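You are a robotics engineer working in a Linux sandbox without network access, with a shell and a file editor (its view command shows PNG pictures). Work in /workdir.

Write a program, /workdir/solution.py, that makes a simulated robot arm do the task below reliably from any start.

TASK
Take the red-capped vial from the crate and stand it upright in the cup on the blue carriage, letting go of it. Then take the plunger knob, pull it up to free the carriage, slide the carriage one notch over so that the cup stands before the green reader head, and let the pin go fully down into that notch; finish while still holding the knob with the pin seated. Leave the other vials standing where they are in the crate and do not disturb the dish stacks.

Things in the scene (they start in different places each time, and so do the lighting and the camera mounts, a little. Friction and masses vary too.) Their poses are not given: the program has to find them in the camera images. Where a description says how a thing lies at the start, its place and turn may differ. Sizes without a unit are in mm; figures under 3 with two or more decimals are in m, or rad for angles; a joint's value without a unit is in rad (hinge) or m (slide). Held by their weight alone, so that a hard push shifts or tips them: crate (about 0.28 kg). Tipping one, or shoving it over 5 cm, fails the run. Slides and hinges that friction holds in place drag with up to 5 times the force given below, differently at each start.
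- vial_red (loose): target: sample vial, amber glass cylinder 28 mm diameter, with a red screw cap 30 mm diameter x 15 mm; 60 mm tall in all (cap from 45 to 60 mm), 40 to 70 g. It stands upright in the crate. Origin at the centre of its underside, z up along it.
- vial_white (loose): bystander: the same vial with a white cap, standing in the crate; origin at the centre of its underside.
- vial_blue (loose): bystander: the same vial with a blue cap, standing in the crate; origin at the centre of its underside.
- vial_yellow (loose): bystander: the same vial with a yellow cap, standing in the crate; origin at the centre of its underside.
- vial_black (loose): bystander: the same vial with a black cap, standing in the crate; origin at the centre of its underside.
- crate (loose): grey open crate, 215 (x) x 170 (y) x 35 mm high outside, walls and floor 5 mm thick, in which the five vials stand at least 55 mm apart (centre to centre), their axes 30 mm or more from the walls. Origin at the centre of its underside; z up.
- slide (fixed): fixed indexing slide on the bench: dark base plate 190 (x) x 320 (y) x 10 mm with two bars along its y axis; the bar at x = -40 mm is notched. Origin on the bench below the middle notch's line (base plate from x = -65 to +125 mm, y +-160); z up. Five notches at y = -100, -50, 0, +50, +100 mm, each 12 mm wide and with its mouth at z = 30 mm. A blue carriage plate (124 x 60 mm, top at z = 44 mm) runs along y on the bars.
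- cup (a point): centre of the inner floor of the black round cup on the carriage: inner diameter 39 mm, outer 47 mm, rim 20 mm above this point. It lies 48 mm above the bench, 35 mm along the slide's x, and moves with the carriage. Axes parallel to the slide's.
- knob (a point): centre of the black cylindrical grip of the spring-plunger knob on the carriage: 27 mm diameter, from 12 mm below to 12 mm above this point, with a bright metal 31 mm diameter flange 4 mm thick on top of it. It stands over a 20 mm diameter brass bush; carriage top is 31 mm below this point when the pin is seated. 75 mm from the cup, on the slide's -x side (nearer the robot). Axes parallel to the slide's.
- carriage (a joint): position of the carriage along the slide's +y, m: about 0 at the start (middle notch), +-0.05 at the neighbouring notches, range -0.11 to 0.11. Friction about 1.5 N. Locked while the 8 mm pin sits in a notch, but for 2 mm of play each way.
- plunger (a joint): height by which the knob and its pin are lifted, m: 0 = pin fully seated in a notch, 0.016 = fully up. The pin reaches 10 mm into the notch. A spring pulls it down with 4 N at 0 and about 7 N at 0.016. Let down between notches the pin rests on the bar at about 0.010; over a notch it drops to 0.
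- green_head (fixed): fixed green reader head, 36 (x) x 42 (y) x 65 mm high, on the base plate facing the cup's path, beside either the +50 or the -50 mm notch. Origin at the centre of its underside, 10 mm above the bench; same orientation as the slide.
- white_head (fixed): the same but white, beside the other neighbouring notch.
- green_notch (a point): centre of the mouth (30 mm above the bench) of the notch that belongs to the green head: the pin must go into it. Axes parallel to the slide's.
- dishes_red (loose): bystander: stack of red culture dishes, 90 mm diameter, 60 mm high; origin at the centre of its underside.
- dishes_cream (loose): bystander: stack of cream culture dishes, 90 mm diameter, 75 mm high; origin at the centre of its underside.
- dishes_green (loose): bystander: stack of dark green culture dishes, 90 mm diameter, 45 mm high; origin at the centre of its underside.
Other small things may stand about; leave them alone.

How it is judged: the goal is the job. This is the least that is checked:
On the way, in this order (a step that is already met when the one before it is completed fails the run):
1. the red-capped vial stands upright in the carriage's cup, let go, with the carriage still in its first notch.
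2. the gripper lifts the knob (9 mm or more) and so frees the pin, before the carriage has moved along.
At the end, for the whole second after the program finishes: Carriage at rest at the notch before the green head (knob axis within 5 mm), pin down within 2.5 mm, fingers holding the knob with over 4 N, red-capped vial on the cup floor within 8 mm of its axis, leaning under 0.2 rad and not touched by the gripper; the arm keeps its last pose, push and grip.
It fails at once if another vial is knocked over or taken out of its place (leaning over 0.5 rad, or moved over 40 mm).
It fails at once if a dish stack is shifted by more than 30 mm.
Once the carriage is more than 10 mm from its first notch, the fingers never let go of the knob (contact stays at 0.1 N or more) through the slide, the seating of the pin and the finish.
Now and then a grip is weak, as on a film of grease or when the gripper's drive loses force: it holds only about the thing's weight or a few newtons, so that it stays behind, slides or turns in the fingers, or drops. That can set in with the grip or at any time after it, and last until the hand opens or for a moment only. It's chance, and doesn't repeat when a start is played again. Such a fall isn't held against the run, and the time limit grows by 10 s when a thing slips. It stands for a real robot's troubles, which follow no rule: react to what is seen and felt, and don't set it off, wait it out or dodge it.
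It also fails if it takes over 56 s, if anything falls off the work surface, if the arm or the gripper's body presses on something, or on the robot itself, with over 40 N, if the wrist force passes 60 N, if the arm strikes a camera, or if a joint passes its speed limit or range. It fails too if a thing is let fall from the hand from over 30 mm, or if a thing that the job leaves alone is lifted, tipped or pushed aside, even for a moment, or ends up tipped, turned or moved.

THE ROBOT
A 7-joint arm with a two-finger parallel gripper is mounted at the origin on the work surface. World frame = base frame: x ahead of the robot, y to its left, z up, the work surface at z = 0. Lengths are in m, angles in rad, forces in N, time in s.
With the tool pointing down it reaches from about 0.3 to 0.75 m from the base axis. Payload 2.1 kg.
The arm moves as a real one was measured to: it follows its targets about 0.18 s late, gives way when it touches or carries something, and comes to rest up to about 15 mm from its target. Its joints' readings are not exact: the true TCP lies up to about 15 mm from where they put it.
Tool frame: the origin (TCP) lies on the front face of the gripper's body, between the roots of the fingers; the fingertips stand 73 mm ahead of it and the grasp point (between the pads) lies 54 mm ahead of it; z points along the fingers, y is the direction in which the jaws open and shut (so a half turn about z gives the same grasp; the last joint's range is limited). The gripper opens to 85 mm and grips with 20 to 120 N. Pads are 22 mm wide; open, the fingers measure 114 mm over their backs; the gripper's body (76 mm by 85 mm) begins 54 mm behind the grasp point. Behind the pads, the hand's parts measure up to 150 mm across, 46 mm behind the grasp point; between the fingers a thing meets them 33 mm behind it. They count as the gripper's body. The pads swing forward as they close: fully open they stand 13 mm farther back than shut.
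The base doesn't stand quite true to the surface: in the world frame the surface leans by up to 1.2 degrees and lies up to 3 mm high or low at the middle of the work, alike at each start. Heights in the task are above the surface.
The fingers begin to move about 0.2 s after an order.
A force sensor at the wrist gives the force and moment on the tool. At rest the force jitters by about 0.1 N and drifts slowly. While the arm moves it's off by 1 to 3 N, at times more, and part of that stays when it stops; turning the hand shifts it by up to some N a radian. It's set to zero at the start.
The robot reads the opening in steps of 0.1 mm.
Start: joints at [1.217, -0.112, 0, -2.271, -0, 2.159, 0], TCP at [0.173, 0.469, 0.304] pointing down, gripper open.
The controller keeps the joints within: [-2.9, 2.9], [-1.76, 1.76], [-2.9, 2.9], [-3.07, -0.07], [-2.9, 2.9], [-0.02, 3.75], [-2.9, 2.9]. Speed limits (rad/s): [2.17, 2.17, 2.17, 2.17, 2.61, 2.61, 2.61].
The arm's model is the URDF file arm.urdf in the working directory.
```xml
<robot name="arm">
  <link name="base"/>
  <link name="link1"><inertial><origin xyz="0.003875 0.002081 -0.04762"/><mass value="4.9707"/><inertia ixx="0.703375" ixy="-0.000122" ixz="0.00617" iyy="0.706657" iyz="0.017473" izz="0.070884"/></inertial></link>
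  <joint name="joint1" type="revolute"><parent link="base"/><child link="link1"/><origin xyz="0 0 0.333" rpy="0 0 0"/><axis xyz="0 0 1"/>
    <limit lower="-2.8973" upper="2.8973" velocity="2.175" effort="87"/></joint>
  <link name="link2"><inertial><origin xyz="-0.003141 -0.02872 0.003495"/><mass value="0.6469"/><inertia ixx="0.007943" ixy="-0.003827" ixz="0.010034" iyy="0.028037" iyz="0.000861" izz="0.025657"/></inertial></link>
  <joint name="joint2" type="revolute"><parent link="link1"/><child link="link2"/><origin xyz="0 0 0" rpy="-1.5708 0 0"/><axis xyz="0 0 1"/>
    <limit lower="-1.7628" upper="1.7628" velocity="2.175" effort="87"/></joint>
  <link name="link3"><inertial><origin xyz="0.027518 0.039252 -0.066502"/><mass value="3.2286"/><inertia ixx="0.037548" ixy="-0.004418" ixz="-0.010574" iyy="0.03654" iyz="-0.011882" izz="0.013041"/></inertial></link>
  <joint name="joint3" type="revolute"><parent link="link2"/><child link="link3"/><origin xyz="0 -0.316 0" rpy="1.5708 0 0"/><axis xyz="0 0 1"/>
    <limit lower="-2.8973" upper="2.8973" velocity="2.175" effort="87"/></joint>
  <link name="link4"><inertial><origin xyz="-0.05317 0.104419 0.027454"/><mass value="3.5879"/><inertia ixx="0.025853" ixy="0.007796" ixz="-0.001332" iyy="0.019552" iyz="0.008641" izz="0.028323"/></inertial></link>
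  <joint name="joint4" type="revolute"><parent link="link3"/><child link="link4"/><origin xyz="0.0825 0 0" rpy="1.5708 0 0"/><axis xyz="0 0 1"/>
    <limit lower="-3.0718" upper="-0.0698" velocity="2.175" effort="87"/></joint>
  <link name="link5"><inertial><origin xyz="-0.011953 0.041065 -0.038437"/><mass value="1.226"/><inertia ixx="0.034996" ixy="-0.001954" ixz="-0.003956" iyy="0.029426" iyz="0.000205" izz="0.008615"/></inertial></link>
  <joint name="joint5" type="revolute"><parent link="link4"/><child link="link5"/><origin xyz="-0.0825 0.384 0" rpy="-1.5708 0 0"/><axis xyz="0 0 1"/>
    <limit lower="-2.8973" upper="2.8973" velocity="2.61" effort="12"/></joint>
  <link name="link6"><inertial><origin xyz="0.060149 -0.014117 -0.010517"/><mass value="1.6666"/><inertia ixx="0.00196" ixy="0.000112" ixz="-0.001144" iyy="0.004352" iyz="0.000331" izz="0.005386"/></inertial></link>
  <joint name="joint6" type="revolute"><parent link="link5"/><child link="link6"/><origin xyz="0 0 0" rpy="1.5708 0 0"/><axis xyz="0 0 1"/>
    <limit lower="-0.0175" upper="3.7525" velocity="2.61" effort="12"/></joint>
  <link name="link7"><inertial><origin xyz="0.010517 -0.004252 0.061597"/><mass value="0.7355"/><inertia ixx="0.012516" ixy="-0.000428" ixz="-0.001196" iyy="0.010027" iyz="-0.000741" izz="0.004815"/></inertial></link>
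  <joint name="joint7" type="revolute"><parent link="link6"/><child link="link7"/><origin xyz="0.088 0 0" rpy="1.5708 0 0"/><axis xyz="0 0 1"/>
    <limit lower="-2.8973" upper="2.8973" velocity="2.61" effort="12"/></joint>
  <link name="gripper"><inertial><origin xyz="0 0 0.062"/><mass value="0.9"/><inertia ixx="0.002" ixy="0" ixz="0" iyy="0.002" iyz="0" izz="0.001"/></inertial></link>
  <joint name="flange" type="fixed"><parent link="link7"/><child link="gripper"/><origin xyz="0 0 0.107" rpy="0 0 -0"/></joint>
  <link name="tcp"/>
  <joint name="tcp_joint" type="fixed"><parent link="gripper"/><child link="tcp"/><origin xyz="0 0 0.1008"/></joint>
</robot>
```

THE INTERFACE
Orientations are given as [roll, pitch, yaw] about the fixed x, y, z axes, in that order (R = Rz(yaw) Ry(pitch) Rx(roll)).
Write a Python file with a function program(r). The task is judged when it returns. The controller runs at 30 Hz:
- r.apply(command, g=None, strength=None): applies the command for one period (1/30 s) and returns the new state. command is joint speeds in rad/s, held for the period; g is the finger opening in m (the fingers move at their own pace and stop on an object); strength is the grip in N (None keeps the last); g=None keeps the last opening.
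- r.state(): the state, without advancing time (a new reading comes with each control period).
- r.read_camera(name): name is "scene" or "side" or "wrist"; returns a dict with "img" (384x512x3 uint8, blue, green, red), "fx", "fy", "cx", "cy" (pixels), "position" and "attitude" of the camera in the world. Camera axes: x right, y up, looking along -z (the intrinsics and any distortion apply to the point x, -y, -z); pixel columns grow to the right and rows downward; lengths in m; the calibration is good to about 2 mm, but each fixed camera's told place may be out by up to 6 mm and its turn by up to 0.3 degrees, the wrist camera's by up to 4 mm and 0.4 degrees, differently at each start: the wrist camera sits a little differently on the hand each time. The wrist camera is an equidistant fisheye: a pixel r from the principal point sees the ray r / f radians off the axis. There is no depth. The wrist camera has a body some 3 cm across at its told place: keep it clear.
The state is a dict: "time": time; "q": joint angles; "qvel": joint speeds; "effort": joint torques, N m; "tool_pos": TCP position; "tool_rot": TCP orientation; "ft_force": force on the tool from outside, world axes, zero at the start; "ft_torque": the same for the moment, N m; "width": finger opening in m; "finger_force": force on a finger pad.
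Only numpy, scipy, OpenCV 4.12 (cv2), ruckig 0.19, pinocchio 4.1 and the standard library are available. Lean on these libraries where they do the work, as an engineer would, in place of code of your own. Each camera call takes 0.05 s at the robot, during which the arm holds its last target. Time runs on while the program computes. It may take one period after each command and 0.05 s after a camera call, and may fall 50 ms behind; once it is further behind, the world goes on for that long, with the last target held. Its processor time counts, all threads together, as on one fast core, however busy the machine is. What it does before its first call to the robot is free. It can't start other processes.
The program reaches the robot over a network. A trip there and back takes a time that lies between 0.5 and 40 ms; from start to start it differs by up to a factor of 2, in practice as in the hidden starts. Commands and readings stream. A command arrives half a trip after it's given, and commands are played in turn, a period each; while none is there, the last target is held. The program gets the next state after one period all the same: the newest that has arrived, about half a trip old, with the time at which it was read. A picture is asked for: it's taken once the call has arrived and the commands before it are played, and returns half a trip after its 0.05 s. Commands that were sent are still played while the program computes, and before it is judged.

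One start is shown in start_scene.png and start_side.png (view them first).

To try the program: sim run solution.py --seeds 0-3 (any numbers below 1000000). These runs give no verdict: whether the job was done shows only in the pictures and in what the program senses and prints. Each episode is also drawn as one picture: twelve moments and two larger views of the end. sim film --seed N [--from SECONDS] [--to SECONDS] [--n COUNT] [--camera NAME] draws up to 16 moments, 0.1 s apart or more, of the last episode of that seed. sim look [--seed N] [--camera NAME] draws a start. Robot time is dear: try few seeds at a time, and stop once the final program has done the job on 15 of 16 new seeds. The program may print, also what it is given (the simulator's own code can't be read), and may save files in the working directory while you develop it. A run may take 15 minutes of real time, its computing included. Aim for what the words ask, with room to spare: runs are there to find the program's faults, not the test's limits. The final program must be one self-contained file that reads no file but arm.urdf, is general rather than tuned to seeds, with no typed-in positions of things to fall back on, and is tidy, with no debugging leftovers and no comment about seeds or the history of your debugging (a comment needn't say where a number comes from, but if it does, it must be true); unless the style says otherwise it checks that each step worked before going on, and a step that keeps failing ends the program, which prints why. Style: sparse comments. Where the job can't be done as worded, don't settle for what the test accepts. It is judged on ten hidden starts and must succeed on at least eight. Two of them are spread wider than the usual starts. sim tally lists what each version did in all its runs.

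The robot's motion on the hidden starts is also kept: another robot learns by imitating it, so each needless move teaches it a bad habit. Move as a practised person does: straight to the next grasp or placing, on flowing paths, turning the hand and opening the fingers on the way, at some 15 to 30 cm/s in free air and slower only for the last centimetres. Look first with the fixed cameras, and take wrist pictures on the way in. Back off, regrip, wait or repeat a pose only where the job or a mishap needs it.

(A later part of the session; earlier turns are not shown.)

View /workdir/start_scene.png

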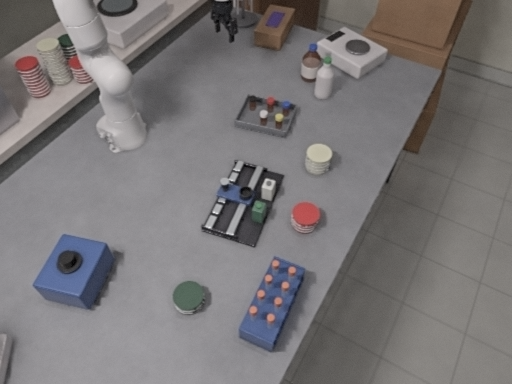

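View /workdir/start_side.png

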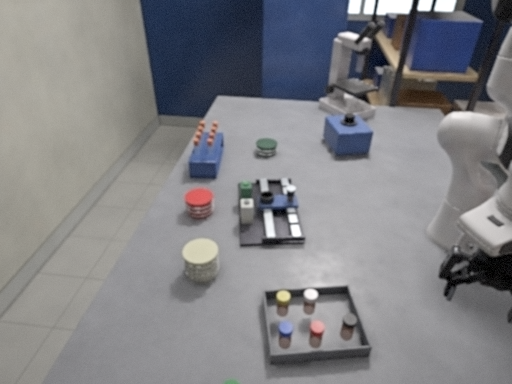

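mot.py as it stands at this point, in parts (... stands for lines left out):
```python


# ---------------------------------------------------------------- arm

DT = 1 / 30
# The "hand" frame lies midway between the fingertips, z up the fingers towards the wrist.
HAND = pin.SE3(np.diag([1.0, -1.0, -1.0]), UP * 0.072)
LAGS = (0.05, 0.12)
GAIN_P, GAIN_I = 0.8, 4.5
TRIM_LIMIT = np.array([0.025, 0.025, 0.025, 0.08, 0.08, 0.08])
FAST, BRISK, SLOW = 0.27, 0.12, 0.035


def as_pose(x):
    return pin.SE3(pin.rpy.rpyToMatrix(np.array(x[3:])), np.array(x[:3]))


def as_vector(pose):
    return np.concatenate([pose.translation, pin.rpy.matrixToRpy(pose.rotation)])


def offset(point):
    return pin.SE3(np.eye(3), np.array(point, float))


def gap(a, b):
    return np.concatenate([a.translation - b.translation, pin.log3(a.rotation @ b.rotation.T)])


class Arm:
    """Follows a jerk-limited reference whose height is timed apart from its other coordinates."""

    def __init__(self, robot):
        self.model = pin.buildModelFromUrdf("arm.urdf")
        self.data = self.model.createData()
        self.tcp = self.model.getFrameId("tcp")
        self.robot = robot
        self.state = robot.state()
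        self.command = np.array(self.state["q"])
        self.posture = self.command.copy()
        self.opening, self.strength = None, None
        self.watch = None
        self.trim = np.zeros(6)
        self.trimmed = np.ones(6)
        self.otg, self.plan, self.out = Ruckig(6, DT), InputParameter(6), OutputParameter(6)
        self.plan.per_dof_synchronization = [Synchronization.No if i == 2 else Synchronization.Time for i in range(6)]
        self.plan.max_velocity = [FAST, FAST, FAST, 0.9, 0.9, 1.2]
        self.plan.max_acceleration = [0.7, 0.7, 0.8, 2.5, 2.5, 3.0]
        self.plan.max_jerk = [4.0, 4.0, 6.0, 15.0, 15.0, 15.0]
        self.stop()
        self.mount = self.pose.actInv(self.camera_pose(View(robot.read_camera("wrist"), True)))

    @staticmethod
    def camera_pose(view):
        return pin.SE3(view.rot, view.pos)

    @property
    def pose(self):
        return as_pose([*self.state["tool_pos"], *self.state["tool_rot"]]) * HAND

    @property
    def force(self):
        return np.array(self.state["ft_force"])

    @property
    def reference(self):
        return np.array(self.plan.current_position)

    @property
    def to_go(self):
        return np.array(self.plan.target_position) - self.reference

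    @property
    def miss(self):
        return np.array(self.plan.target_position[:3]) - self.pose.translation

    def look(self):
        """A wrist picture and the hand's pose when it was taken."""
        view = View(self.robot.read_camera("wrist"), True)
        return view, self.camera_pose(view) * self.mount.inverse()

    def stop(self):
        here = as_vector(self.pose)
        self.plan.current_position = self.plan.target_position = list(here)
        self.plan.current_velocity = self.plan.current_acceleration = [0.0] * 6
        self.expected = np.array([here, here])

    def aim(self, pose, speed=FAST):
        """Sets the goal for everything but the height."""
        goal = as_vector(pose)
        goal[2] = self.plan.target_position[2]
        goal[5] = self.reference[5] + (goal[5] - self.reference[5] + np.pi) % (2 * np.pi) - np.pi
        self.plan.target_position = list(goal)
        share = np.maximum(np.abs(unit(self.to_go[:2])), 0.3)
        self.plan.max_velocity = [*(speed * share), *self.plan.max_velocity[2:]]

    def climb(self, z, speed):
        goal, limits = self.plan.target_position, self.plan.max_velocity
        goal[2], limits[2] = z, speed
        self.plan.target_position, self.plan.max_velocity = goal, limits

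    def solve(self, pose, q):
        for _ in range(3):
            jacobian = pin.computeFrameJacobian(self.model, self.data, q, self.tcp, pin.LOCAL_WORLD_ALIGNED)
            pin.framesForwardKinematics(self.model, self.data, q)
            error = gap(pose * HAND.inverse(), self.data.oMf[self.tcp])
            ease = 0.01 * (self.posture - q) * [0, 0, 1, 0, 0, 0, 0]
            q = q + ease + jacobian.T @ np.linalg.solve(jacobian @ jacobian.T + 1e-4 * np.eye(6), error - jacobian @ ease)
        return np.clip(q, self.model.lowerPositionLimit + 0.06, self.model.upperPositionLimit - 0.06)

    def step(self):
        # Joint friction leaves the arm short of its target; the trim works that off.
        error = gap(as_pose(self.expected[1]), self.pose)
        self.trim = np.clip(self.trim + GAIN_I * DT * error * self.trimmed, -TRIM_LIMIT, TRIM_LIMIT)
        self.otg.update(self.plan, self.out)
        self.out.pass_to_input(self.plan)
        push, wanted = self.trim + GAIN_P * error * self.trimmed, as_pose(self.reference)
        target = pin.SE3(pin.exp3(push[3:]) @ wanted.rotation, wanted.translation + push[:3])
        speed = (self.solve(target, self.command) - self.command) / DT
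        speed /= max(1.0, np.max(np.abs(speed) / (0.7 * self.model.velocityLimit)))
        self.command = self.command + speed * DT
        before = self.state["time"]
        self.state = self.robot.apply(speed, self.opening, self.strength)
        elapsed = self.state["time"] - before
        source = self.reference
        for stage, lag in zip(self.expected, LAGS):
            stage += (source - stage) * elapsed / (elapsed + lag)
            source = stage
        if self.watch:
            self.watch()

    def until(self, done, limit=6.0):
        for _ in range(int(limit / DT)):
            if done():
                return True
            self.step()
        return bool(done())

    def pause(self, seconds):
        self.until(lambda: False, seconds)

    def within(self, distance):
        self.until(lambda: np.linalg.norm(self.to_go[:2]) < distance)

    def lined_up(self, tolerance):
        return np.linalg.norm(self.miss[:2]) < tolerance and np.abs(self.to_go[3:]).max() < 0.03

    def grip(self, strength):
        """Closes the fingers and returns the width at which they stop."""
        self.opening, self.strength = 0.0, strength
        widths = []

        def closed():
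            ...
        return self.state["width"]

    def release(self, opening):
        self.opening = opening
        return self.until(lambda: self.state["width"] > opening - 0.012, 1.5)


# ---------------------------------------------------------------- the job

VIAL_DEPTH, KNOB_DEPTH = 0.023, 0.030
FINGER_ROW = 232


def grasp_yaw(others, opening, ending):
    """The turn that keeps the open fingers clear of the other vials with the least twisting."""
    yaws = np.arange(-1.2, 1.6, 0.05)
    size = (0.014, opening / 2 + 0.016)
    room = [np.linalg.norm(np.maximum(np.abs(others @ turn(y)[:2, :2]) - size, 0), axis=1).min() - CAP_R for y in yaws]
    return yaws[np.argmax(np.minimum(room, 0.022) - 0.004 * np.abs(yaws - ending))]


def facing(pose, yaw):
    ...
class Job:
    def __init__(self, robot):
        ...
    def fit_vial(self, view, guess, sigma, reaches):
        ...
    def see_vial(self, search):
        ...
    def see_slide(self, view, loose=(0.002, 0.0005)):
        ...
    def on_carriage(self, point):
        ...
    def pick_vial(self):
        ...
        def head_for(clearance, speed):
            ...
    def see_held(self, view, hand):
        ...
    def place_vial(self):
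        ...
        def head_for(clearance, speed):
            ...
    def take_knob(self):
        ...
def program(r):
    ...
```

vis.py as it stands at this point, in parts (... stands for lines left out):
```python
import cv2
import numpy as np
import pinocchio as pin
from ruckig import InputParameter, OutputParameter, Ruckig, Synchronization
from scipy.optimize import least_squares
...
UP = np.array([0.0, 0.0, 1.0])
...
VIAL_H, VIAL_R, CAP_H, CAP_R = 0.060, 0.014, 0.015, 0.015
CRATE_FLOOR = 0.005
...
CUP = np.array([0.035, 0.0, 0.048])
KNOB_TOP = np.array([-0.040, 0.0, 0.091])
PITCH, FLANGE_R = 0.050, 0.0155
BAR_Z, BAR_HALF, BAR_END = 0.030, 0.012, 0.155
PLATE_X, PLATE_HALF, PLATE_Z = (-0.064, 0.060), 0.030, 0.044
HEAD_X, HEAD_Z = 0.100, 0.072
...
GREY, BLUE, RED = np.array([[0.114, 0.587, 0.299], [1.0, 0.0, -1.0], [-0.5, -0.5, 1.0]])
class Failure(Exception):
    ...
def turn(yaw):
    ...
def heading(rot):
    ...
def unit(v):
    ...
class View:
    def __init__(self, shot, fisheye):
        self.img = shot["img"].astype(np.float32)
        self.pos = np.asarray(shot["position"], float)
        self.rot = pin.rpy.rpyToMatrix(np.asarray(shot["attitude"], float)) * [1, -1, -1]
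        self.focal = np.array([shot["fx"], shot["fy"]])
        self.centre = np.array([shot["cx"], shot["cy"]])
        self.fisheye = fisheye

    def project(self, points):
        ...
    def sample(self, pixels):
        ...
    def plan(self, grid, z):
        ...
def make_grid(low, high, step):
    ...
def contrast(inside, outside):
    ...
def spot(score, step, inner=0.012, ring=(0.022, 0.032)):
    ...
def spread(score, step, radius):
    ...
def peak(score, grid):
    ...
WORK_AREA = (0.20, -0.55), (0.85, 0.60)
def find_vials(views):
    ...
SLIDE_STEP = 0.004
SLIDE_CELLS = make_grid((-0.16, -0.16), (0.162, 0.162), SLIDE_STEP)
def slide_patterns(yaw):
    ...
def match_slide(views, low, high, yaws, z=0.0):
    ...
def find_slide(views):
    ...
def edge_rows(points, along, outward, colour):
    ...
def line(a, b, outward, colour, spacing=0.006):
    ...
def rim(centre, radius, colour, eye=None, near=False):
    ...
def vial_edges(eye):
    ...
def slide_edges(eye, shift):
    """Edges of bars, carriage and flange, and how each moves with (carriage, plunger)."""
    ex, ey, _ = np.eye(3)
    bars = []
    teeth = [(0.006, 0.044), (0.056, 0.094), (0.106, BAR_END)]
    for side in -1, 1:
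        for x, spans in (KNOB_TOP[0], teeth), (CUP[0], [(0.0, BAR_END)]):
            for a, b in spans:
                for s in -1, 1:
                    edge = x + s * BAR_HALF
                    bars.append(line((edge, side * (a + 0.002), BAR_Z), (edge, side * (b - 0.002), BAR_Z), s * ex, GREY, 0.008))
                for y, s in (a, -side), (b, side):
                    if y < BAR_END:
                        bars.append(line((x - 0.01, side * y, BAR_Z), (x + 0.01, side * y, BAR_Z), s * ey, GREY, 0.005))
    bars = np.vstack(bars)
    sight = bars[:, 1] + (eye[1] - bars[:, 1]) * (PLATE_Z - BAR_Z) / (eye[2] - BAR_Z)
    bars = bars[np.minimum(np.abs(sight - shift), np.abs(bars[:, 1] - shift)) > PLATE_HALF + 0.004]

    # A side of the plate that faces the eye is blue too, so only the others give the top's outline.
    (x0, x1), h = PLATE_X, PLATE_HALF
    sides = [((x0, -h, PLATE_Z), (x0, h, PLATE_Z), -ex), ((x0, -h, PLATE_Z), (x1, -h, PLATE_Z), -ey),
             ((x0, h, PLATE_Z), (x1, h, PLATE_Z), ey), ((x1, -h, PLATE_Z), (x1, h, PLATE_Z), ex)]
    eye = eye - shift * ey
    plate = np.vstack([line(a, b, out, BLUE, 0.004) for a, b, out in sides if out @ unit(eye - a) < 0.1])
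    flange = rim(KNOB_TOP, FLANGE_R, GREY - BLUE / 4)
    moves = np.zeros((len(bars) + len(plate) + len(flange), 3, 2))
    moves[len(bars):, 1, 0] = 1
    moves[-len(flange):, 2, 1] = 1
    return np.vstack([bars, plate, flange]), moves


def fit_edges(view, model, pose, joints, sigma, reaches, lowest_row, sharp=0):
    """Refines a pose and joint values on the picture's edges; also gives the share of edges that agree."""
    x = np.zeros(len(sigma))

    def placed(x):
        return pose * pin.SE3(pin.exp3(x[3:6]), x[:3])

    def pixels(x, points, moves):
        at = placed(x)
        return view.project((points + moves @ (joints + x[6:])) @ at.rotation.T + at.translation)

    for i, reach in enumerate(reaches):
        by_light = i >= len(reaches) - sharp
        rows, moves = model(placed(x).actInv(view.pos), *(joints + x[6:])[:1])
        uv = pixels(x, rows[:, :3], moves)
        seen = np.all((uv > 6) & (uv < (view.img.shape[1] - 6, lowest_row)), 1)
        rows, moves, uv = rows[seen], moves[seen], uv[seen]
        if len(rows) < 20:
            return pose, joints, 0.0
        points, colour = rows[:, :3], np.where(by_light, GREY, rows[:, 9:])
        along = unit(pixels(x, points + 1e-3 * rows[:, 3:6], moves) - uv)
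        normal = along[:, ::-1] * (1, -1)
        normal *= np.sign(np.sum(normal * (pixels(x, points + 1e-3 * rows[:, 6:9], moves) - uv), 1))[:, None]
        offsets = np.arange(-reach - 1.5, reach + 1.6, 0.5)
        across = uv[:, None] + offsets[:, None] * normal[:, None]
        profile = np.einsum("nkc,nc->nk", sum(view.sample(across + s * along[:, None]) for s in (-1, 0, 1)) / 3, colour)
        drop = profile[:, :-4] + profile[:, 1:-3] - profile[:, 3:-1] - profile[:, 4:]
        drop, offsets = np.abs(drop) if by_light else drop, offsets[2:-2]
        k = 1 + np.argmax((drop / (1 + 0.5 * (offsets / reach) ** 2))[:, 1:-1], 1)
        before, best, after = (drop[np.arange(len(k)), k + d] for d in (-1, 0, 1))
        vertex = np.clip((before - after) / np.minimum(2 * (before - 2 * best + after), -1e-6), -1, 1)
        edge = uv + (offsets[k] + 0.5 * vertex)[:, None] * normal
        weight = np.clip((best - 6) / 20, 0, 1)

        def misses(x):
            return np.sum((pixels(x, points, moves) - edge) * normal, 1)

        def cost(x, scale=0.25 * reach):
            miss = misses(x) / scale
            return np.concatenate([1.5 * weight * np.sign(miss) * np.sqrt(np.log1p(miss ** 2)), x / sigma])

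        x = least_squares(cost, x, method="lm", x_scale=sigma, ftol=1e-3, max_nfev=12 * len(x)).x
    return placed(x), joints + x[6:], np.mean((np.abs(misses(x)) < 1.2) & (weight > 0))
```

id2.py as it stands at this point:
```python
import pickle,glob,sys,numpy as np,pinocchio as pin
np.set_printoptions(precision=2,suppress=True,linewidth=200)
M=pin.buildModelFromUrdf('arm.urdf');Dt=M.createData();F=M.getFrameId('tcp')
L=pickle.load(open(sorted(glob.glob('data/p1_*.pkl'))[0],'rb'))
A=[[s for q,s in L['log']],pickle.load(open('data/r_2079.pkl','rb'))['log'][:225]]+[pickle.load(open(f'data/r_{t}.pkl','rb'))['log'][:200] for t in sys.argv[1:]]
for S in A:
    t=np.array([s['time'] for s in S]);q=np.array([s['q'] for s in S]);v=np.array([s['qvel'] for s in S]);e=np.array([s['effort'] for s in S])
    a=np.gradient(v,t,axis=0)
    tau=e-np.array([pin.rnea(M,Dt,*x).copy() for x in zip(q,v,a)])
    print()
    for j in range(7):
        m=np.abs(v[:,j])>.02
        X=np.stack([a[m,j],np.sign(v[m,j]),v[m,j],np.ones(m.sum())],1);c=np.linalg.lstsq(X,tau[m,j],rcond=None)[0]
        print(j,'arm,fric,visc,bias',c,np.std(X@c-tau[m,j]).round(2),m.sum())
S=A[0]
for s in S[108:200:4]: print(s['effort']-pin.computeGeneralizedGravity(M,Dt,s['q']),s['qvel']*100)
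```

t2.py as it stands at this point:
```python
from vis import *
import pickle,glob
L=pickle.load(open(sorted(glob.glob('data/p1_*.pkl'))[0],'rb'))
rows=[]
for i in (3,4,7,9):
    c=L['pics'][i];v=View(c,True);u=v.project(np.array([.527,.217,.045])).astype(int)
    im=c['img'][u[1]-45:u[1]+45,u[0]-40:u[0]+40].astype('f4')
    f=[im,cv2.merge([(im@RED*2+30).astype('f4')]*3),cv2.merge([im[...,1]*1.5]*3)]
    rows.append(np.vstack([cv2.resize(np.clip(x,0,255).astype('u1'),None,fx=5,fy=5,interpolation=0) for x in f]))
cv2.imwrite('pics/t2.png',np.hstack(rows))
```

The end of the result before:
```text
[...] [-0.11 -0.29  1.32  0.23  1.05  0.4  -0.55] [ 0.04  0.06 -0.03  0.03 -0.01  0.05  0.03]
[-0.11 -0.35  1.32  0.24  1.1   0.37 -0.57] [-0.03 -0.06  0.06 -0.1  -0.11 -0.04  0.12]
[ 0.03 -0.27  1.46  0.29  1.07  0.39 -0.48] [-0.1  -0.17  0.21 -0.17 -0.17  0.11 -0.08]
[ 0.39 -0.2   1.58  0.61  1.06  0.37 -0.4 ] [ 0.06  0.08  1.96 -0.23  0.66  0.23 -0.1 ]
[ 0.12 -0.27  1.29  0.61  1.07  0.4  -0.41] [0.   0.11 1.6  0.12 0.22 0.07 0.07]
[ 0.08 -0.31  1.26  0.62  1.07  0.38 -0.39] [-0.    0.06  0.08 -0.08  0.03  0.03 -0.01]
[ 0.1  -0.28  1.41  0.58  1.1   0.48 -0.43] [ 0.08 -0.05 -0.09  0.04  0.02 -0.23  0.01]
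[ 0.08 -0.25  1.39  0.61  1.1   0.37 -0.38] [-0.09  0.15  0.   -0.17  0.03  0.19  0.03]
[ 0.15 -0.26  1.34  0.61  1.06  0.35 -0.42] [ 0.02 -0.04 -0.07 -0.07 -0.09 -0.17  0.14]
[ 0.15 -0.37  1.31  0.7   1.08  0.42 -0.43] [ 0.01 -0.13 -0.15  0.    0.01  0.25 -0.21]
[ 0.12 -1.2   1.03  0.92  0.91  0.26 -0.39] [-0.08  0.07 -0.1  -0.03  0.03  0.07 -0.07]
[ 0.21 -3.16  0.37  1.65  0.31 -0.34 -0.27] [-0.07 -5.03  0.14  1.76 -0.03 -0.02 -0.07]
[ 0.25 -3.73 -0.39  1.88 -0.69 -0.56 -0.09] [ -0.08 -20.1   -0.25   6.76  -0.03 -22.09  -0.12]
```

```bash
cd /workdir; python3 - <<'E'
s=open('mot.py').read()
a=s.index("DT = 1 / 30");b=s.index("    def until(")
new='''DT = 1 / 30
# The "hand" frame lies midway between the fingertips, z up the fingers towards the wrist.
HAND = pin.SE3(np.diag([1.0, -1.0, -1.0]), UP * 0.072)
# The servo's springs, dampers and friction, fitted to logged joint torques.
JOINT_SPRING, TOOL_SPRING = np.array([50, 38, 48, 22, 34, 31, 11.5]), np.repeat([310.0, 11.0], 3)
JOINT_DAMPER, TOOL_DAMPER = np.array([8.3, 7, 7.5, 5.7, 4, 3.9, 1.8]), np.repeat([27.0, 1.4], 3)
FRICTION = np.array([0.5, 1.1, 0.65, 1.17, 1.0, 0.42, 0.54])
BIAS = np.array([0.2, -0.4, 0.6, -0.35, 0.07, -0.05, -0.03])
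GAIN_P, GAIN_I, GAIN_D, GAIN_F = 0.3, 1.5, 0.05, 3.0
TRIM_LIMIT = np.repeat([0.015, 0.05], 3)
FAST, SLOW = 0.27, 0.035


def as_pose(x):
    return pin.SE3(pin.rpy.rpyToMatrix(np.array(x[3:])), np.array(x[:3]))


def as_vector(pose):
    return np.concatenate([pose.translation, pin.rpy.matrixToRpy(pose.rotation)])


def offset(point):
    return pin.SE3(np.eye(3), np.array(point, float))


def gap(a, b):
    return np.concatenate([a.translation - b.translation, pin.log3(a.rotation @ b.rotation.T)])


class Arm:
    """Follows a jerk-limited reference whose height is timed apart from its other coordinates."""

    def __init__(self, robot):
        self.model = pin.buildModelFromUrdf("arm.urdf")
        self.model.armature[:] = 0.08
        self.data = self.model.createData()
        tcp = self.model.frames[self.model.getFrameId("tcp")]
        self.hand = self.model.addFrame(pin.Frame("hand", tcp.parentJoint, tcp.placement * HAND, pin.OP_FRAME))
        self.data = self.model.createData()
        self.otg, self.plan, self.out = Ruckig(6, DT), InputParameter(6), OutputParameter(6)
        self.plan.per_dof_synchronization = [Synchronization.No if i == 2 else Synchronization.Time for i in range(6)]
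        self.plan.max_velocity = [FAST, FAST, FAST, 0.9, 0.9, 1.2]
        self.plan.max_acceleration = [0.6, 0.6, 0.7, 2.5, 2.5, 3.0]
        self.plan.max_jerk = [3.0, 3.0, 4.0, 15.0, 15.0, 15.0]
        self.opening, self.strength, self.watch = None, None, None
        self.trim, self.free, self.load = np.zeros(6), np.ones(6), np.zeros(3)
        self.robot = robot
        self.state = robot.state()
        self.command = np.array(self.state["q"])
        self.stop()
        self.mount = self.pose.actInv(View(robot.read_camera("wrist"), True).pose)

    @property
    def pose(self):
        return as_pose([*self.state["tool_pos"], *self.state["tool_rot"]]) * HAND

    @property
    def force(self):
        return np.array(self.state["ft_force"])

    @property
    def reference(self):
        return np.array(self.plan.current_position)

    @property
    def to_go(self):
        return np.array(self.plan.target_position) - self.reference

    @property
    def miss(self):
        return np.array(self.plan.target_position[:3]) - self.pose.translation

    def look(self):
        """A wrist picture and the hand's pose when it was taken."""
        view = View(self.robot.read_camera("wrist"), True)
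        self.behind = 2
        return view, view.pose * self.mount.inverse()

    def stop(self):
        self.plan.current_position = self.plan.target_position = list(as_vector(self.pose))
        self.plan.current_velocity = self.plan.current_acceleration = [0.0] * 6
        self.path = deque([np.array(self.state["q"])] * 5, 5)
        self.behind = 0

    def aim(self, pose, speed=FAST):
        """Sets the goal for everything but the height."""
        goal = as_vector(pose)
        goal[2] = self.plan.target_position[2]
        goal[5] = self.reference[5] + (goal[5] - self.reference[5] + np.pi) % (2 * np.pi) - np.pi
        self.plan.target_position = list(goal)
        share = np.maximum(np.abs(unit(self.to_go[:2])), 0.3)
        self.plan.max_velocity = [*(speed * share), *self.plan.max_velocity[2:]]

    def climb(self, z, speed):
        goal, limits = self.plan.target_position, self.plan.max_velocity
        goal[2], limits[2] = z, speed
        self.plan.target_position, self.plan.max_velocity = goal, limits

    def kinematics(self, q):
        jacobian = pin.computeFrameJacobian(self.model, self.data, q, self.hand, pin.LOCAL_WORLD_ALIGNED)
        inverse = jacobian.T @ np.linalg.inv(jacobian @ jacobian.T + 1e-4 * np.eye(6))
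        return pin.updateFramePlacement(self.model, self.data, self.hand).copy(), jacobian, inverse

    def solve(self, pose, q, rounds=3):
        for _ in range(rounds):
            at, _, inverse = self.kinematics(q)
            q = q + inverse @ gap(pose, at)
        return np.clip(q, self.model.lowerPositionLimit + 0.1, self.model.upperPositionLimit - 0.1)

    def step(self):
        # The reference runs on through the periods that a picture takes.
        for _ in range(1 + self.behind):
            self.otg.update(self.plan, self.out)
            self.out.pass_to_input(self.plan)
            self.path.append(self.solve(as_pose(self.reference), self.path[-1]))
        stale, self.behind = self.behind, 0
        path = np.array(self.path)
        q, speeds = path[-2], np.diff(path, axis=0) / DT
        speed, acceleration = speeds[-1], (speeds[-1] - speeds[-2]) / DT
        _, jacobian, inverse = self.kinematics(q)

        error, drift = np.zeros((2, 6))
        if not stale:
            error = gap(self.kinematics(path[0])[0], self.pose) * self.free
            drift = jacobian @ (speeds[0] - self.state["qvel"]) * self.free
        calm = 1 / (1 + (np.linalg.norm(jacobian[:3] @ speeds[0]) / 0.08) ** 2)
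        self.trim = np.clip(self.trim + GAIN_I * DT * calm * error, -TRIM_LIMIT, TRIM_LIMIT)

        spring = np.diag(JOINT_SPRING) + jacobian.T * TOOL_SPRING @ jacobian
        damper = np.diag(JOINT_DAMPER) + jacobian.T * TOOL_DAMPER @ jacobian
        torque = (pin.crba(self.model, self.data, q) @ acceleration + damper @ speed + jacobian[:3].T @ self.load
                  + BIAS + 0.85 * FRICTION * np.tanh((speed + GAIN_F * inverse @ error) / 0.03))
        target = q + np.linalg.solve(spring, torque) + inverse @ (self.trim + GAIN_P * error + GAIN_D * drift)
        target = np.clip(target, self.model.lowerPositionLimit + 0.03, self.model.upperPositionLimit - 0.03)
        command = (target - self.command) / DT
        command /= max(1.0, np.max(np.abs(command) / (0.7 * self.model.velocityLimit)))
        self.command = self.command + command * DT
        self.state = self.robot.apply(command, self.opening, self.strength)
        if self.watch:
            self.watch()

'''
open('mot.py','w').write(s[:a]+new+s[b:])
s=open('vis.py').read()
s="from collections import deque\n\n"+s.replace("        self.fisheye = fisheye\n","        self.pose = pin.SE3(self.rot, self.pos)\n        self.fisheye = fisheye\n")
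open('vis.py','w').write(s)
E
cat > sur.py <<'E'
import sys
exec(open('vis.py').read()+open('mot.py').read())
np.set_printoptions(precision=1,suppress=True,linewidth=200)
class Fake:
    def __init__(s,trip=.02,seed=0):
        g=np.random.default_rng(seed);s.g=g
        s.M=pin.buildModelFromUrdf('arm.urdf');s.M.armature[:]=.08;s.D=s.M.createData();s.F=s.M.getFrameId('tcp')
        s.q=np.array([1.217,-.112,0,-2.271,0,2.159,0]);s.v=np.zeros(7);s.u=s.q.copy();s.t=0;s.U=[(0,s.u)];s.H=[(0,s.q,s.v)];s.trip=trip
        s.fr=FRICTION*g.uniform(.75,1.25,7);s.b=BIAS+g.normal(0,.12,7);s.k=g.uniform(.85,1.15);s.d=g.uniform(.85,1.15);s.log=[]
    def adv(s,T):
        h=1/240
        for i in range(round(T/h)):
            s.t+=h;U=s.U[-12:];u=np.array([np.interp(s.t-s.trip/2-.035,[a for a,b in U],[b[j] for a,b in U]) for j in range(7)])
            J=pin.computeFrameJacobian(s.M,s.D,s.q,s.F,pin.LOCAL_WORLD_ALIGNED)
            K=(np.diag(JOINT_SPRING)+J.T*TOOL_SPRING@J)*s.k;Dm=(np.diag(JOINT_DAMPER)+J.T*TOOL_DAMPER@J)*s.d
            Mm=pin.crba(s.M,s.D,s.q);A=Mm+h*Dm
            Ai=np.linalg.inv(A);v=Ai@(Mm@s.v+h*(K@(u-s.q)-s.b));f=np.zeros(7)
            for it in range(5):
                for j in range(7):
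                    n=np.clip(f[j]-v[j]/Ai[j,j],-h*s.fr[j],h*s.fr[j]);v=v+Ai[:,j]*(n-f[j]);f[j]=n
            s.v=v;s.q=s.q+h*v;s.H.append((s.t,s.q,s.v))
    def state(s):
        t,q,v=s.H[max(0,len(s.H)-1-round(s.trip/2*240))];pin.framesForwardKinematics(s.M,s.D,q);T=s.D.oMf[s.F]
        return dict(time=t,q=q,qvel=v+s.g.normal(0,.001,7),tool_pos=T.translation.copy(),tool_rot=pin.rpy.matrixToRpy(T.rotation),ft_force=np.zeros(3))
    def apply(s,c,g,st):
        s.U.append((s.t+1e-6,s.u));s.u=s.u+c*DT;s.U.append((s.t+DT,s.u));s.adv(DT);s.log.append(c);return s.state()
    def read_camera(s,n):
        s.adv(2*DT);return dict(img=np.zeros((2,2,3)),position=[0,0,0],attitude=[0,0,0],fx=1,fy=1,cx=0,cy=0)
def test(trip,seed,verbose=False):
    r=Fake(trip,seed);a=Arm(r);out=[];tr=[]
    a.watch=lambda:tr.append(np.r_[a.state['time']/1e3,a.miss,gap(a.kinematics(a.path[1])[0],a.pose)])
    for x,vz,look in (([.55,.31,.1,-.02,0,.3],.08,1),([.552,.308,.04,-.02,-.01,.3],.08,0),([.55,-.13,.12,0,0,-.2],.2,1),([.554,-.127,.09,-.03,0,-.2],.05,0),([.48,-.11,.06,-.03,0,-.2],.04,0),([.47,-.16,.06,-.03,0,-.2],.04,0)):
        a.aim(as_pose(x));a.climb(x[2],vz)
        if look:a.within(.06);a.look()
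        a.until(lambda:np.abs(a.to_go).max()<1e-4);n=len(tr);a.pause(1.2);e=np.array(tr[n:])
        d=np.linalg.norm(e[:,1:4],axis=1)*1e3;out.append([d[3:9].max(),d[9:20].max(),d[20:].max(),np.linalg.norm(e[9,7:])*1e3])
    if verbose:
        for x in tr[::3]:print(x*1e3)
    return np.array(out)
if __name__=='__main__':
    for g in eval(sys.argv[1]):
        GAIN_P,GAIN_I,GAIN_D,GAIN_F=g
        o=np.array([test(t,i) for i,t in enumerate((.005,.025,.05))]);print(g,o.mean((0,1)),o.max((0,1)),o.mean(1)[:,1],flush=True)
E
export OMP_NUM_THREADS=1
time (python3 sur.py "[(0,0,0,0),(0,1.5,0,0),(.3,1.5,.05,3)]" & python3 sur.py "[(.3,1.5,.05,8),(.5,2,.1,3),(.5,2,.1,8)]" & python3 sur.py "[(0,1,0,8),(0,1,.05,15),(1,3,.15,3)]" &  python3 sur.py "[(.5,1,.1,15),(1,2,.15,8),(1,2,.2,15)]"; wait)
```

```text
(0.3, 1.5, 0.05, 8) [2.3 1.7 1.3 5.6] [6.3 4.5 2.4 9.1] [1.2 2.7 1.2]
(0.5, 1, 0.1, 15) [2.  1.4 1.1 4.2] [4.8 3.7 2.7 7.5] [0.9 2.3 0.9]
(0, 1, 0, 8) [2.7 2.2 1.7 6.4] [ 7.8  6.1  3.5 12.2] [1.5 3.4 1.6]
(0, 0, 0, 0) [2.3 2.3 2.3 8.6] [ 4.8  4.8  4.8 17.7] [1.7 3.4 1.8]
(0.5, 2, 0.1, 3) [2.3 1.9 1.5 6.7] [ 6.   4.1  2.6 11.7] [1.5 2.7 1.5]
(1, 2, 0.15, 8) [1.7 1.1 0.9 3.5] [3.8 2.7 1.7 6.5] [0.8 1.8 0.7]
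(0, 1, 0.05, 15) [2.7 2.1 1.6 6. ] [ 7.2  5.8  3.6 11.7] [1.4 3.6 1.4]
(0, 1.5, 0, 0) [ 3.2  3.3  3.1 15.1] [10.4 10.4  6.8 27.4] [2.1 4.6 3.1]
(0.5, 2, 0.1, 8) [2.1 1.5 1.  4.7] [5.6 3.8 1.8 8.5] [1.1 2.3 1. ]
(1, 2, 0.2, 15) [ 7.8  8.6  9.1 19. ] [15.5 14.9 14.2 47.7] [ 6.   7.9 11.9]
(0.3, 1.5, 0.05, 3) [2.3 2.  1.7 7.5] [ 6.8  4.9  3.  12.9] [1.5 2.9 1.6]
(1, 3, 0.15, 3) [2.1 1.5 1.1 4.4] [4.  2.8 1.6 9.9] [1.4 2.  1.1]

real	0m16.100s
user	1m0.805s
sys	0m0.550s
```

```bash
cd /workdir; python3 - <<'E'
s=open('mot.py').read()
s=s.replace("0.3, 1.5, 0.05, 3.0","0.8, 1.5, 0.12, 8.0").replace(" * self.free","").replace("self.trim, self.free, self.load = np.zeros(6), np.ones(6), np.zeros(3)","self.trim, self.load = np.zeros(6), np.zeros(3)")
s=s.replace("        self.data = self.model.createData()\n        tcp","        tcp")
a=s.index("# ---------------------------------------------------------------- the job")
open('mot.py','w').write(s[:a])
s=open('vis.py').read()
s=s.replace('''    flange = rim(KNOB_TOP, FLANGE_R, GREY - BLUE / 4)
    moves = np.zeros((len(bars) + len(plate) + len(flange), 3, 2))
    moves[len(bars):, 1, 0] = 1
    moves[-len(flange):, 2, 1] = 1
    return np.vstack([bars, plate, flange]), moves
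''','''    moves = np.zeros((len(bars) + len(plate), 3, 1))
    moves[len(bars):, 1] = 1
    return np.vstack([bars, plate]), moves


def flange_edges(eye):
    rows = rim(UP * 0, FLANGE_R, GREY - BLUE / 4)
    return rows, np.zeros((len(rows), 3, 0))
''').replace("Edges of bars, carriage and flange, and how each moves with (carriage, plunger).","Edges of the bars and the carriage, and how each moves with the carriage.").replace("*(joints + x[6:])[:1])","*(joints + x[6:]))")
open('vis.py','w').write(s)
E
cat > t3.py <<'E'
exec(open('vis.py').read()+open('mot.py').read())
import pickle
np.set_printoptions(precision=1,suppress=True,linewidth=200)
L=pickle.load(open('data/r_2079.pkl','rb'))
out=[]
for c in L['pics'][-5:]:
    v=View(c,True)
    p,j,q=fit_edges(v,slide_edges,as_pose([.517,-.136,.006,-.028,-.012,.29]),np.zeros(1),np.array([.01,.01,.015,.03,.03,.05,.004]),(8,4,2),232)
    print(as_vector(p)*1e3,j*1e3,q)
    for h in (0,.008,.016):
        f,_,q=fit_edges(v,flange_edges,p*offset(KNOB_TOP+[0,j[0],h]),np.zeros(0),np.array([.0005,.001,.006,.005,.005,.005]),(7,3,1.5),378,1)
        print('   ',(p.actInv(f.translation)-KNOB_TOP)*1e3,q)
    im=cv2.resize(c['img'],None,fx=3,fy=3);rows,m=slide_edges(p.actInv(v.pos),j[0])
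    for u in v.project((rows[:,:3]+m@j)@p.rotation.T+p.translation):cv2.circle(im,tuple(((u*3+1)*16).astype(int)),16,(0,255,0),-1,8,4)
    out.append(im[500:1050,200:1400])
cv2.imwrite('pics/t2.png',np.vstack([out[2],out[4]]))
E
python3 t3.py
```

View /workdir/pics/t2.png

```text
[ 517.9 -139.4    5.1  -26.4    1.8  288.2] [0.8] 0.95
    [-0.6  0.8 -6.3] 1.0
    [-0.6  0.8 -6.2] 1.0
    [-0.6  0.8 -6.2] 1.0
[ 517.4 -137.9    4.9  -28.1   -5.3  290.4] [0.7] 0.9796954314720813
    [-0.3  1.4 -4.4] 1.0
    [-0.3  1.4 -4.4] 1.0
    [-0.1  1.9  6.8] 0.45
[ 516.9 -134.7    6.6  -26.3  -23.3  293.9] [0.9] 0.918918918918919
    [ 2.6  1.3 -2.4] 0.7
    [1.4 1.6 0.6] 0.65
    [-0.1  0.9 15.2] 0.65
[ 518.  -136.4    7.8  -32.8  -41.   291.5] [-1.7] 0.9047619047619048
    [ 0.3 -2.5  1.9] 0.85
    [ 1.5 -1.5  1.4] 0.55
    [-0.9  0.4 16.8] 0.6
[ 517.  -135.     7.   -29.4  -31.9  292.5] [-2.9] 0.9019607843137255
    [ 0.6 -3.2  3.5] 0.525
    [ 0.9 -2.3  8.8] 0.65
    [ 2.1 -2.5  8.8] 0.675
```

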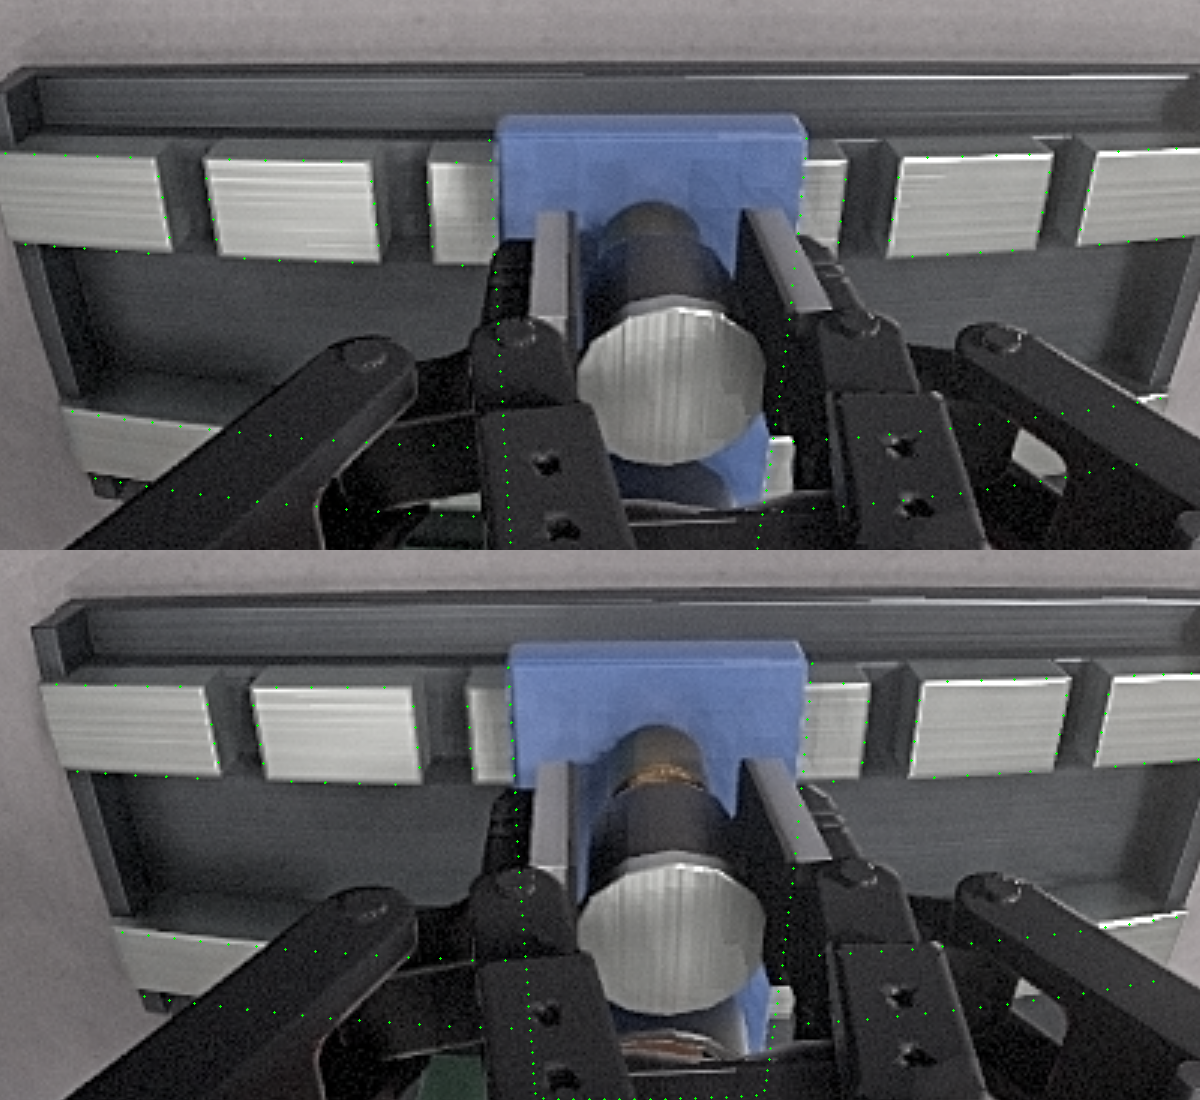

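```bash
cd /workdir; python3 - <<'E'
s=open('vis.py').read()
a=s.index("def flange_edges");b=s.index("def fit_edges")
s=s[:a]+'''def flange_height(view, seat):
    """How far the bright flange stands above the pose it has with the pin seated."""
    heights = np.arange(-0.008, 0.024, 0.0005)
    inside, outside = (view.sample(view.project(
        (rim(UP * 0, FLANGE_R + d, GREY)[:, :3] + heights[:, None, None] * UP) @ seat.rotation.T + seat.translation)) @ GREY
        for d in (-0.002, 0.001))
    score = np.log((inside + 20) / (outside + 20)).mean(1)
    return heights[np.argmax(np.convolve(score, [1, 2, 3, 2, 1], "same"))]


'''+s[b:]
open('vis.py','w').write(s)
E
cat > job.py <<'E'
# ---------------------------------------------------------------- the job

VIAL_DEPTH, KNOB_DEPTH = 0.023, 0.031
VIAL_OPENING, KNOB_OPENING = 0.054, 0.060
LIFT = 0.016
FINGER_ROW, LAST_ROW = 232, 378
TRIES = 4


class Dropped(Exception):
    pass


def grasp_yaw(others, ending):
    """The turn that keeps the open fingers clear of the other vials with the least twisting."""
    yaws = np.arange(-1.2, 1.6, 0.05)
    size = (0.014, VIAL_OPENING / 2 + 0.016)
    room = [np.linalg.norm(np.maximum(np.abs(others @ turn(y)[:2, :2]) - size, 0), axis=1).min() - CAP_R for y in yaws]
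    return yaws[np.argmax(np.minimum(room, 0.022) - 0.004 * np.abs(yaws - ending))]


def facing(pose, yaw):
    return pose * pin.SE3(turn(yaw - heading(pose.rotation)), np.zeros(3))


def fit_vial(view, guesses, shift, lean):
    """The vial's pose from the first guess that fits well, else from the best; None if none fits."""
    best, best_share = None, 0.65
    sigma = np.array([shift, shift, shift, lean, lean, 0.005])
    for guess in guesses:
        pose, _, share = fit_edges(view, vial_edges, guess, np.zeros(0), sigma, (7, 3, 2, 1.5), LAST_ROW, 2)
        dbg('vial', as_vector(pose * offset(UP*.05)) * 1e3, round(share,2))
        if share > best_share:
            best, best_share = pose, share
        if share > 0.78:
            break
    return best


class Job:
    def __init__(self, robot):
        self.arm = Arm(robot)
        views = [View(robot.read_camera(name), False) for name in ("scene", "side")]
        red, self.others = find_vials(views)
        self.vial = offset([*red, CRATE_FLOOR])
        self.slide, self.side = find_slide(views)
        self.carriage, self.slide_seen = 0.0, False
        self.held = None

    def say(self, text):
        print(f"{self.arm.state['time']:5.1f} s  {text}")

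    def on_carriage(self, point):
        return self.slide * offset(point + [0, self.carriage, 0])

    def see_vial(self):
        view, _ = self.arm.look()
        cap = self.vial.act(UP * (VIAL_H - 0.004))
        grid = make_grid(cap[:2] - 0.05, cap[:2] + 0.05, 0.002)
        place, strength = peak(spot(view.plan(grid, cap[2])["red"], 0.002), grid)
        guess = offset([*(place - cap[:2]), 0]) * self.vial
        pose = fit_vial(view, [guess], 0.01, 0.015) if strength > 0.25 else None
        self.vial = guess if pose is None and strength > 0.25 else pose or self.vial
        return pose is not None

    def see_slide(self, view, close=False):
        guess = self.slide
        if not self.slide_seen:
            place = guess.translation[:2]
            guess, _ = match_slide([view], place - 0.04, place + 0.04, heading(guess.rotation) + np.array([-0.05, 0, 0.05]))
        lean = 0.002 if close else 0.03
        sigma = np.array([0.01, 0.01, 0.015, lean, lean, 0.05, 0.003])
        pose, joints, share = fit_edges(view, slide_edges, guess, np.array([self.carriage]), sigma, (8, 4, 2), FINGER_ROW)
        dbg('slide', as_vector(pose) * 1e3, joints * 1e3, round(share,2))
        if share > 0.65:
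            self.slide, self.carriage, self.slide_seen = pose, joints[0], True
        return share > 0.65

    def see_held(self, view, hand):
        guesses = [hand * offset(-UP * slip) * self.held for slip in (0, 0.008, 0.016)]
        pose = fit_vial(view, guesses, 0.004, 0.03)
        if pose is not None:
            self.held = hand.actInv(pose)
            dbg('held', as_vector(self.held) * 1e3)

    def insist(self, see, what):
        for _ in range(TRIES):
            if see():
                return
            self.arm.pause(0.15)
        raise Failure(f"the wrist camera cannot find the {what}")

    def pick_vial(self):
        arm = self.arm
        arm.opening = VIAL_OPENING
        yaw = grasp_yaw(self.others, heading(self.slide.rotation))

        def head_for(clearance, speed):
            grasp = facing(self.vial, yaw) * offset(UP * (VIAL_H - VIAL_DEPTH))
            arm.aim(grasp)
            arm.climb(grasp.translation[2] + clearance, speed)

        head_for(0.085, 0.055)
        arm.within(0.035)
        self.see_vial()
        head_for(VIAL_DEPTH + 0.025, 0.12)
        arm.until(lambda: arm.to_go[2] > -0.03 and np.linalg.norm(arm.to_go[:2]) < 0.004)
        self.insist(self.see_vial, "red vial")
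        head_for(VIAL_DEPTH + 0.006, 0.1)
        if not arm.until(lambda: arm.lined_up(0.004), 2):
            raise Failure("the hand does not settle over the vial")
        head_for(0, 0.08)
        arm.until(lambda: arm.to_go[2] > -0.006)
        width = arm.grip(40)
        dbg('grip', width, arm.miss * 1e3)
        self.held = arm.pose.actInv(facing(self.vial, yaw))
        dbg('held', as_vector(self.held) * 1e3)

    def check_held(self):
        if self.arm.state["width"] < 0.02:
            raise Dropped

    def place_vial(self):
        arm = self.arm
        arm.watch = self.check_held

        def head_for(clearance, speed):
            goal = self.on_carriage(CUP) * self.held.inverse()
            arm.aim(goal)
            arm.climb(goal.translation[2] + clearance, speed)

        def see_both():
            view, hand = arm.look()
            self.see_held(view, hand)
            return self.see_slide(view)

        start = arm.reference[2]
        arm.climb(start + 0.11, 0.2)
        arm.until(lambda: arm.reference[2] > start + 0.055)
        head_for(0.07, 0.2)
        arm.within(0.06)
        see_both()
        head_for(0.06, 0.06)
        arm.within(0.025)
        head_for(0.035, 0.08)
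        arm.within(0.003)
        self.insist(see_both, "slide")
        head_for(0.026, 0.08)
        if not arm.until(lambda: arm.lined_up(0.002), 2):
            raise Failure("the hand does not settle over the cup")
        head_for(-0.008, 0.07)
        arm.until(lambda: arm.to_go[2] > -0.022)
        base = arm.force[2]
        head_for(-0.008, SLOW)
        touched = arm.until(lambda: arm.force[2] - base > 3, 1.5)
        dbg('touch', touched, arm.miss * 1e3)
        arm.stop()
        arm.watch = None
        arm.release(KNOB_OPENING)
        view, _ = arm.look()
        self.see_slide(view)
        pose = fit_vial(view, [self.on_carriage(CUP)], 0.004, 0.02)
        dbg('in cup', as_vector(self.on_carriage(CUP).actInv(pose)) * 1e3)

    # The knob.

    def see_plunger(self):
        """Measures the carriage's place afresh and returns the plunger's height."""
        def see():
            self.view, hand = self.arm.look()
            self.carriage = self.slide.actInv(hand.act(self.knob_in_hand))[1]
            return self.see_slide(self.view, close=True)

        self.insist(see, "slide")
        h = flange_height(self.view, self.on_carriage(KNOB_TOP))
        dbg('plunger', h*1e3, self.rise*1e3, self.arm.force - self.unloaded)
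        return h

    @property
    def rise(self):
        return self.slide.rotation[:, 2] @ (self.arm.pose.translation - self.seated.translation)

    def take_knob(self):
        arm = self.arm
        grasp = self.on_carriage(KNOB_TOP - UP * KNOB_DEPTH)
        arm.aim(grasp)
        arm.climb(grasp.translation[2], 0.045)
        arm.until(lambda: np.linalg.norm(arm.miss) < 0.004, 3)
        self.unloaded = arm.force
        width = arm.grip(60)
        dbg('grip', width, arm.miss * 1e3, arm.force - self.unloaded)
        arm.stop()
        self.seated = arm.pose
        self.knob_in_hand = arm.pose.actInv(self.on_carriage(KNOB_TOP).translation)
        self.flange_zero = self.see_plunger()

    def bear_spring(self):
        self.arm.load = UP * (4 + 3 * np.clip(self.rise / LIFT, 0, 1))

    def lift_knob(self):
        arm = self.arm
        arm.watch = self.bear_spring
        arm.climb(self.seated.translation[2] + LIFT + 0.002, 0.05)
        arm.until(lambda: self.rise > LIFT - 0.002, 1.5)
        return self.see_plunger() - self.flange_zero > 0.011

    def slide_carriage(self):
        arm = self.arm
        axis = self.slide.rotation[:, 1] * np.sign(self.side * PITCH - self.carriage)
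        goal = arm.pose.translation + axis * abs(self.side * PITCH - self.carriage)
        drag = 0.0

        def bear_loads():
            nonlocal drag
            drag += 0.3 * (np.clip(axis @ (self.unloaded - arm.force), 0, 8) - drag)
            self.bear_spring()
            arm.load = arm.load + drag * axis

        arm.watch = bear_loads
        arm.aim(pin.SE3(self.seated.rotation, goal), 0.07)
        arm.climb(goal[2] + 0.001, 0.005)
        arm.until(lambda: axis @ arm.miss < 0.0007, 2.5)
        arm.watch = self.bear_spring
        self.see_plunger()

    def seat_pin(self):
        arm = self.arm
        arm.watch, arm.load = None, UP * 2
        arm.climb(arm.reference[2] - self.rise - 0.006, 0.04)
        dbg(arm.until(lambda: arm.force[2] - self.unloaded[2] > 2.5, 2))
        arm.pause(0.3)
        self.see_plunger()


def program(r):
    job = Job(r)
    job.pick_vial()
    job.place_vial()
    job.take_knob()
    dbg(job.lift_knob())
    job.slide_carriage()
    job.seat_pin()
E
cat >> foot.py <<'E'
def dbg(*a): print('   %.2f'%_ARM[0].state['time'],*a)
E
cat vis.py mot.py job.py foot.py > dev.py; sim run dev.py --seeds 1-2
```

```text
seed 1: stopped at 0.32 s: the program stopped with an error, or used up its computing time (0.32 s, 0.08 s of it while the program computed)
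  peaks (forces smoothed over 0.04 s; joint_speed as a share of its limit): {'wrist_N': 0.04, 'joint_speed': 0.0}
  printed:
    Traceback (most recent call last):
      File "/workdir/dev.py", line 740, in program
        try: _program(w)
             ~~~~~~~~^^^
      File "/workdir/dev.py", line 716, in program
        job.pick_vial()
        ~~~~~~~~~~~~~^^
      File "/workdir/dev.py", line 583, in pick_vial
        arm.within(0.035)
        ~~~~~~~~~~^^^^^^^
      File "/workdir/dev.py", line 458, in within
        self.until(lambda: np.linalg.norm(self.to_go[:2]) < distance)
        ~~~~~~~~~~^^^^^^^^^^^^^^^^^^^^^^^^^^^^^^^^^^^^^^^^^^^^^^^^^^^
      File "/workdir/dev.py", line 451, in until
        self.step()
        ~~~~~~~~~^^
      File "/workdir/dev.py", line 443, in step
        self.state = self.robot.apply(command, self.opening, self.strength)
                     ~~~~~~~~~~~~~~~~^^^^^^^^^^^^^^^^^^^^^^^^^^^^^^^^^^^^^^
      File "/workdir/dev.py", line 731, in apply
        s.log.append(dict(st, ref=a.reference, goal=np.array(a.plan.target_position), exp=a.expected[1].copy(), trim=a.trim.copy(), hand=as_vector(as_pose([*st["tool_pos"], *st["tool_rot"]]) * HAND), g=g, cmd=np.array(c))); return st
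                                                                                          ^^^^^^^^^^
    AttributeError: 'Arm' object has no attribute 'expected'
    log 2079
seed 2: stopped at 0.30 s: the program stopped with an error, or used up its computing time (0.3 s, 0.06 s of it while the program computed)
  peaks (forces smoothed over 0.04 s; joint_speed as a share of its limit): {'wrist_N': 0.04, 'joint_speed': 0.0}
  printed:
    Traceback (most recent call last):
      File "/workdir/dev.py", line 740, in program
        try: _program(w)
             ~~~~~~~~^^^
      File "/workdir/dev.py", line 716, in program
        job.pick_vial()
        ~~~~~~~~~~~~~^^
      File "/workdir/dev.py", line 583, in pick_vial
        arm.within(0.035)
        ~~~~~~~~~~^^^^^^^
      File "/workdir/dev.py", line 458, in within
        self.until(lambda: np.linalg.norm(self.to_go[:2]) < distance)
        ~~~~~~~~~~^^^^^^^^^^^^^^^^^^^^^^^^^^^^^^^^^^^^^^^^^^^^^^^^^^^
      File "/workdir/dev.py", line 451, in until
        self.step()
        ~~~~~~~~~^^
      File "/workdir/dev.py", line 443, in step
        self.state = self.robot.apply(command, self.opening, self.strength)
                     ~~~~~~~~~~~~~~~~^^^^^^^^^^^^^^^^^^^^^^^^^^^^^^^^^^^^^^
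      File "/workdir/dev.py", line 731, in apply
        s.log.append(dict(st, ref=a.reference, goal=np.array(a.plan.target_position), exp=a.expected[1].copy(), trim=a.trim.copy(), hand=as_vector(as_pose([*st["tool_pos"], *st["tool_rot"]]) * HAND), g=g, cmd=np.array(c))); return st
                                                                                          ^^^^^^^^^^
    AttributeError: 'Arm' object has no attribute 'expected'
    log 7750
2 run
```

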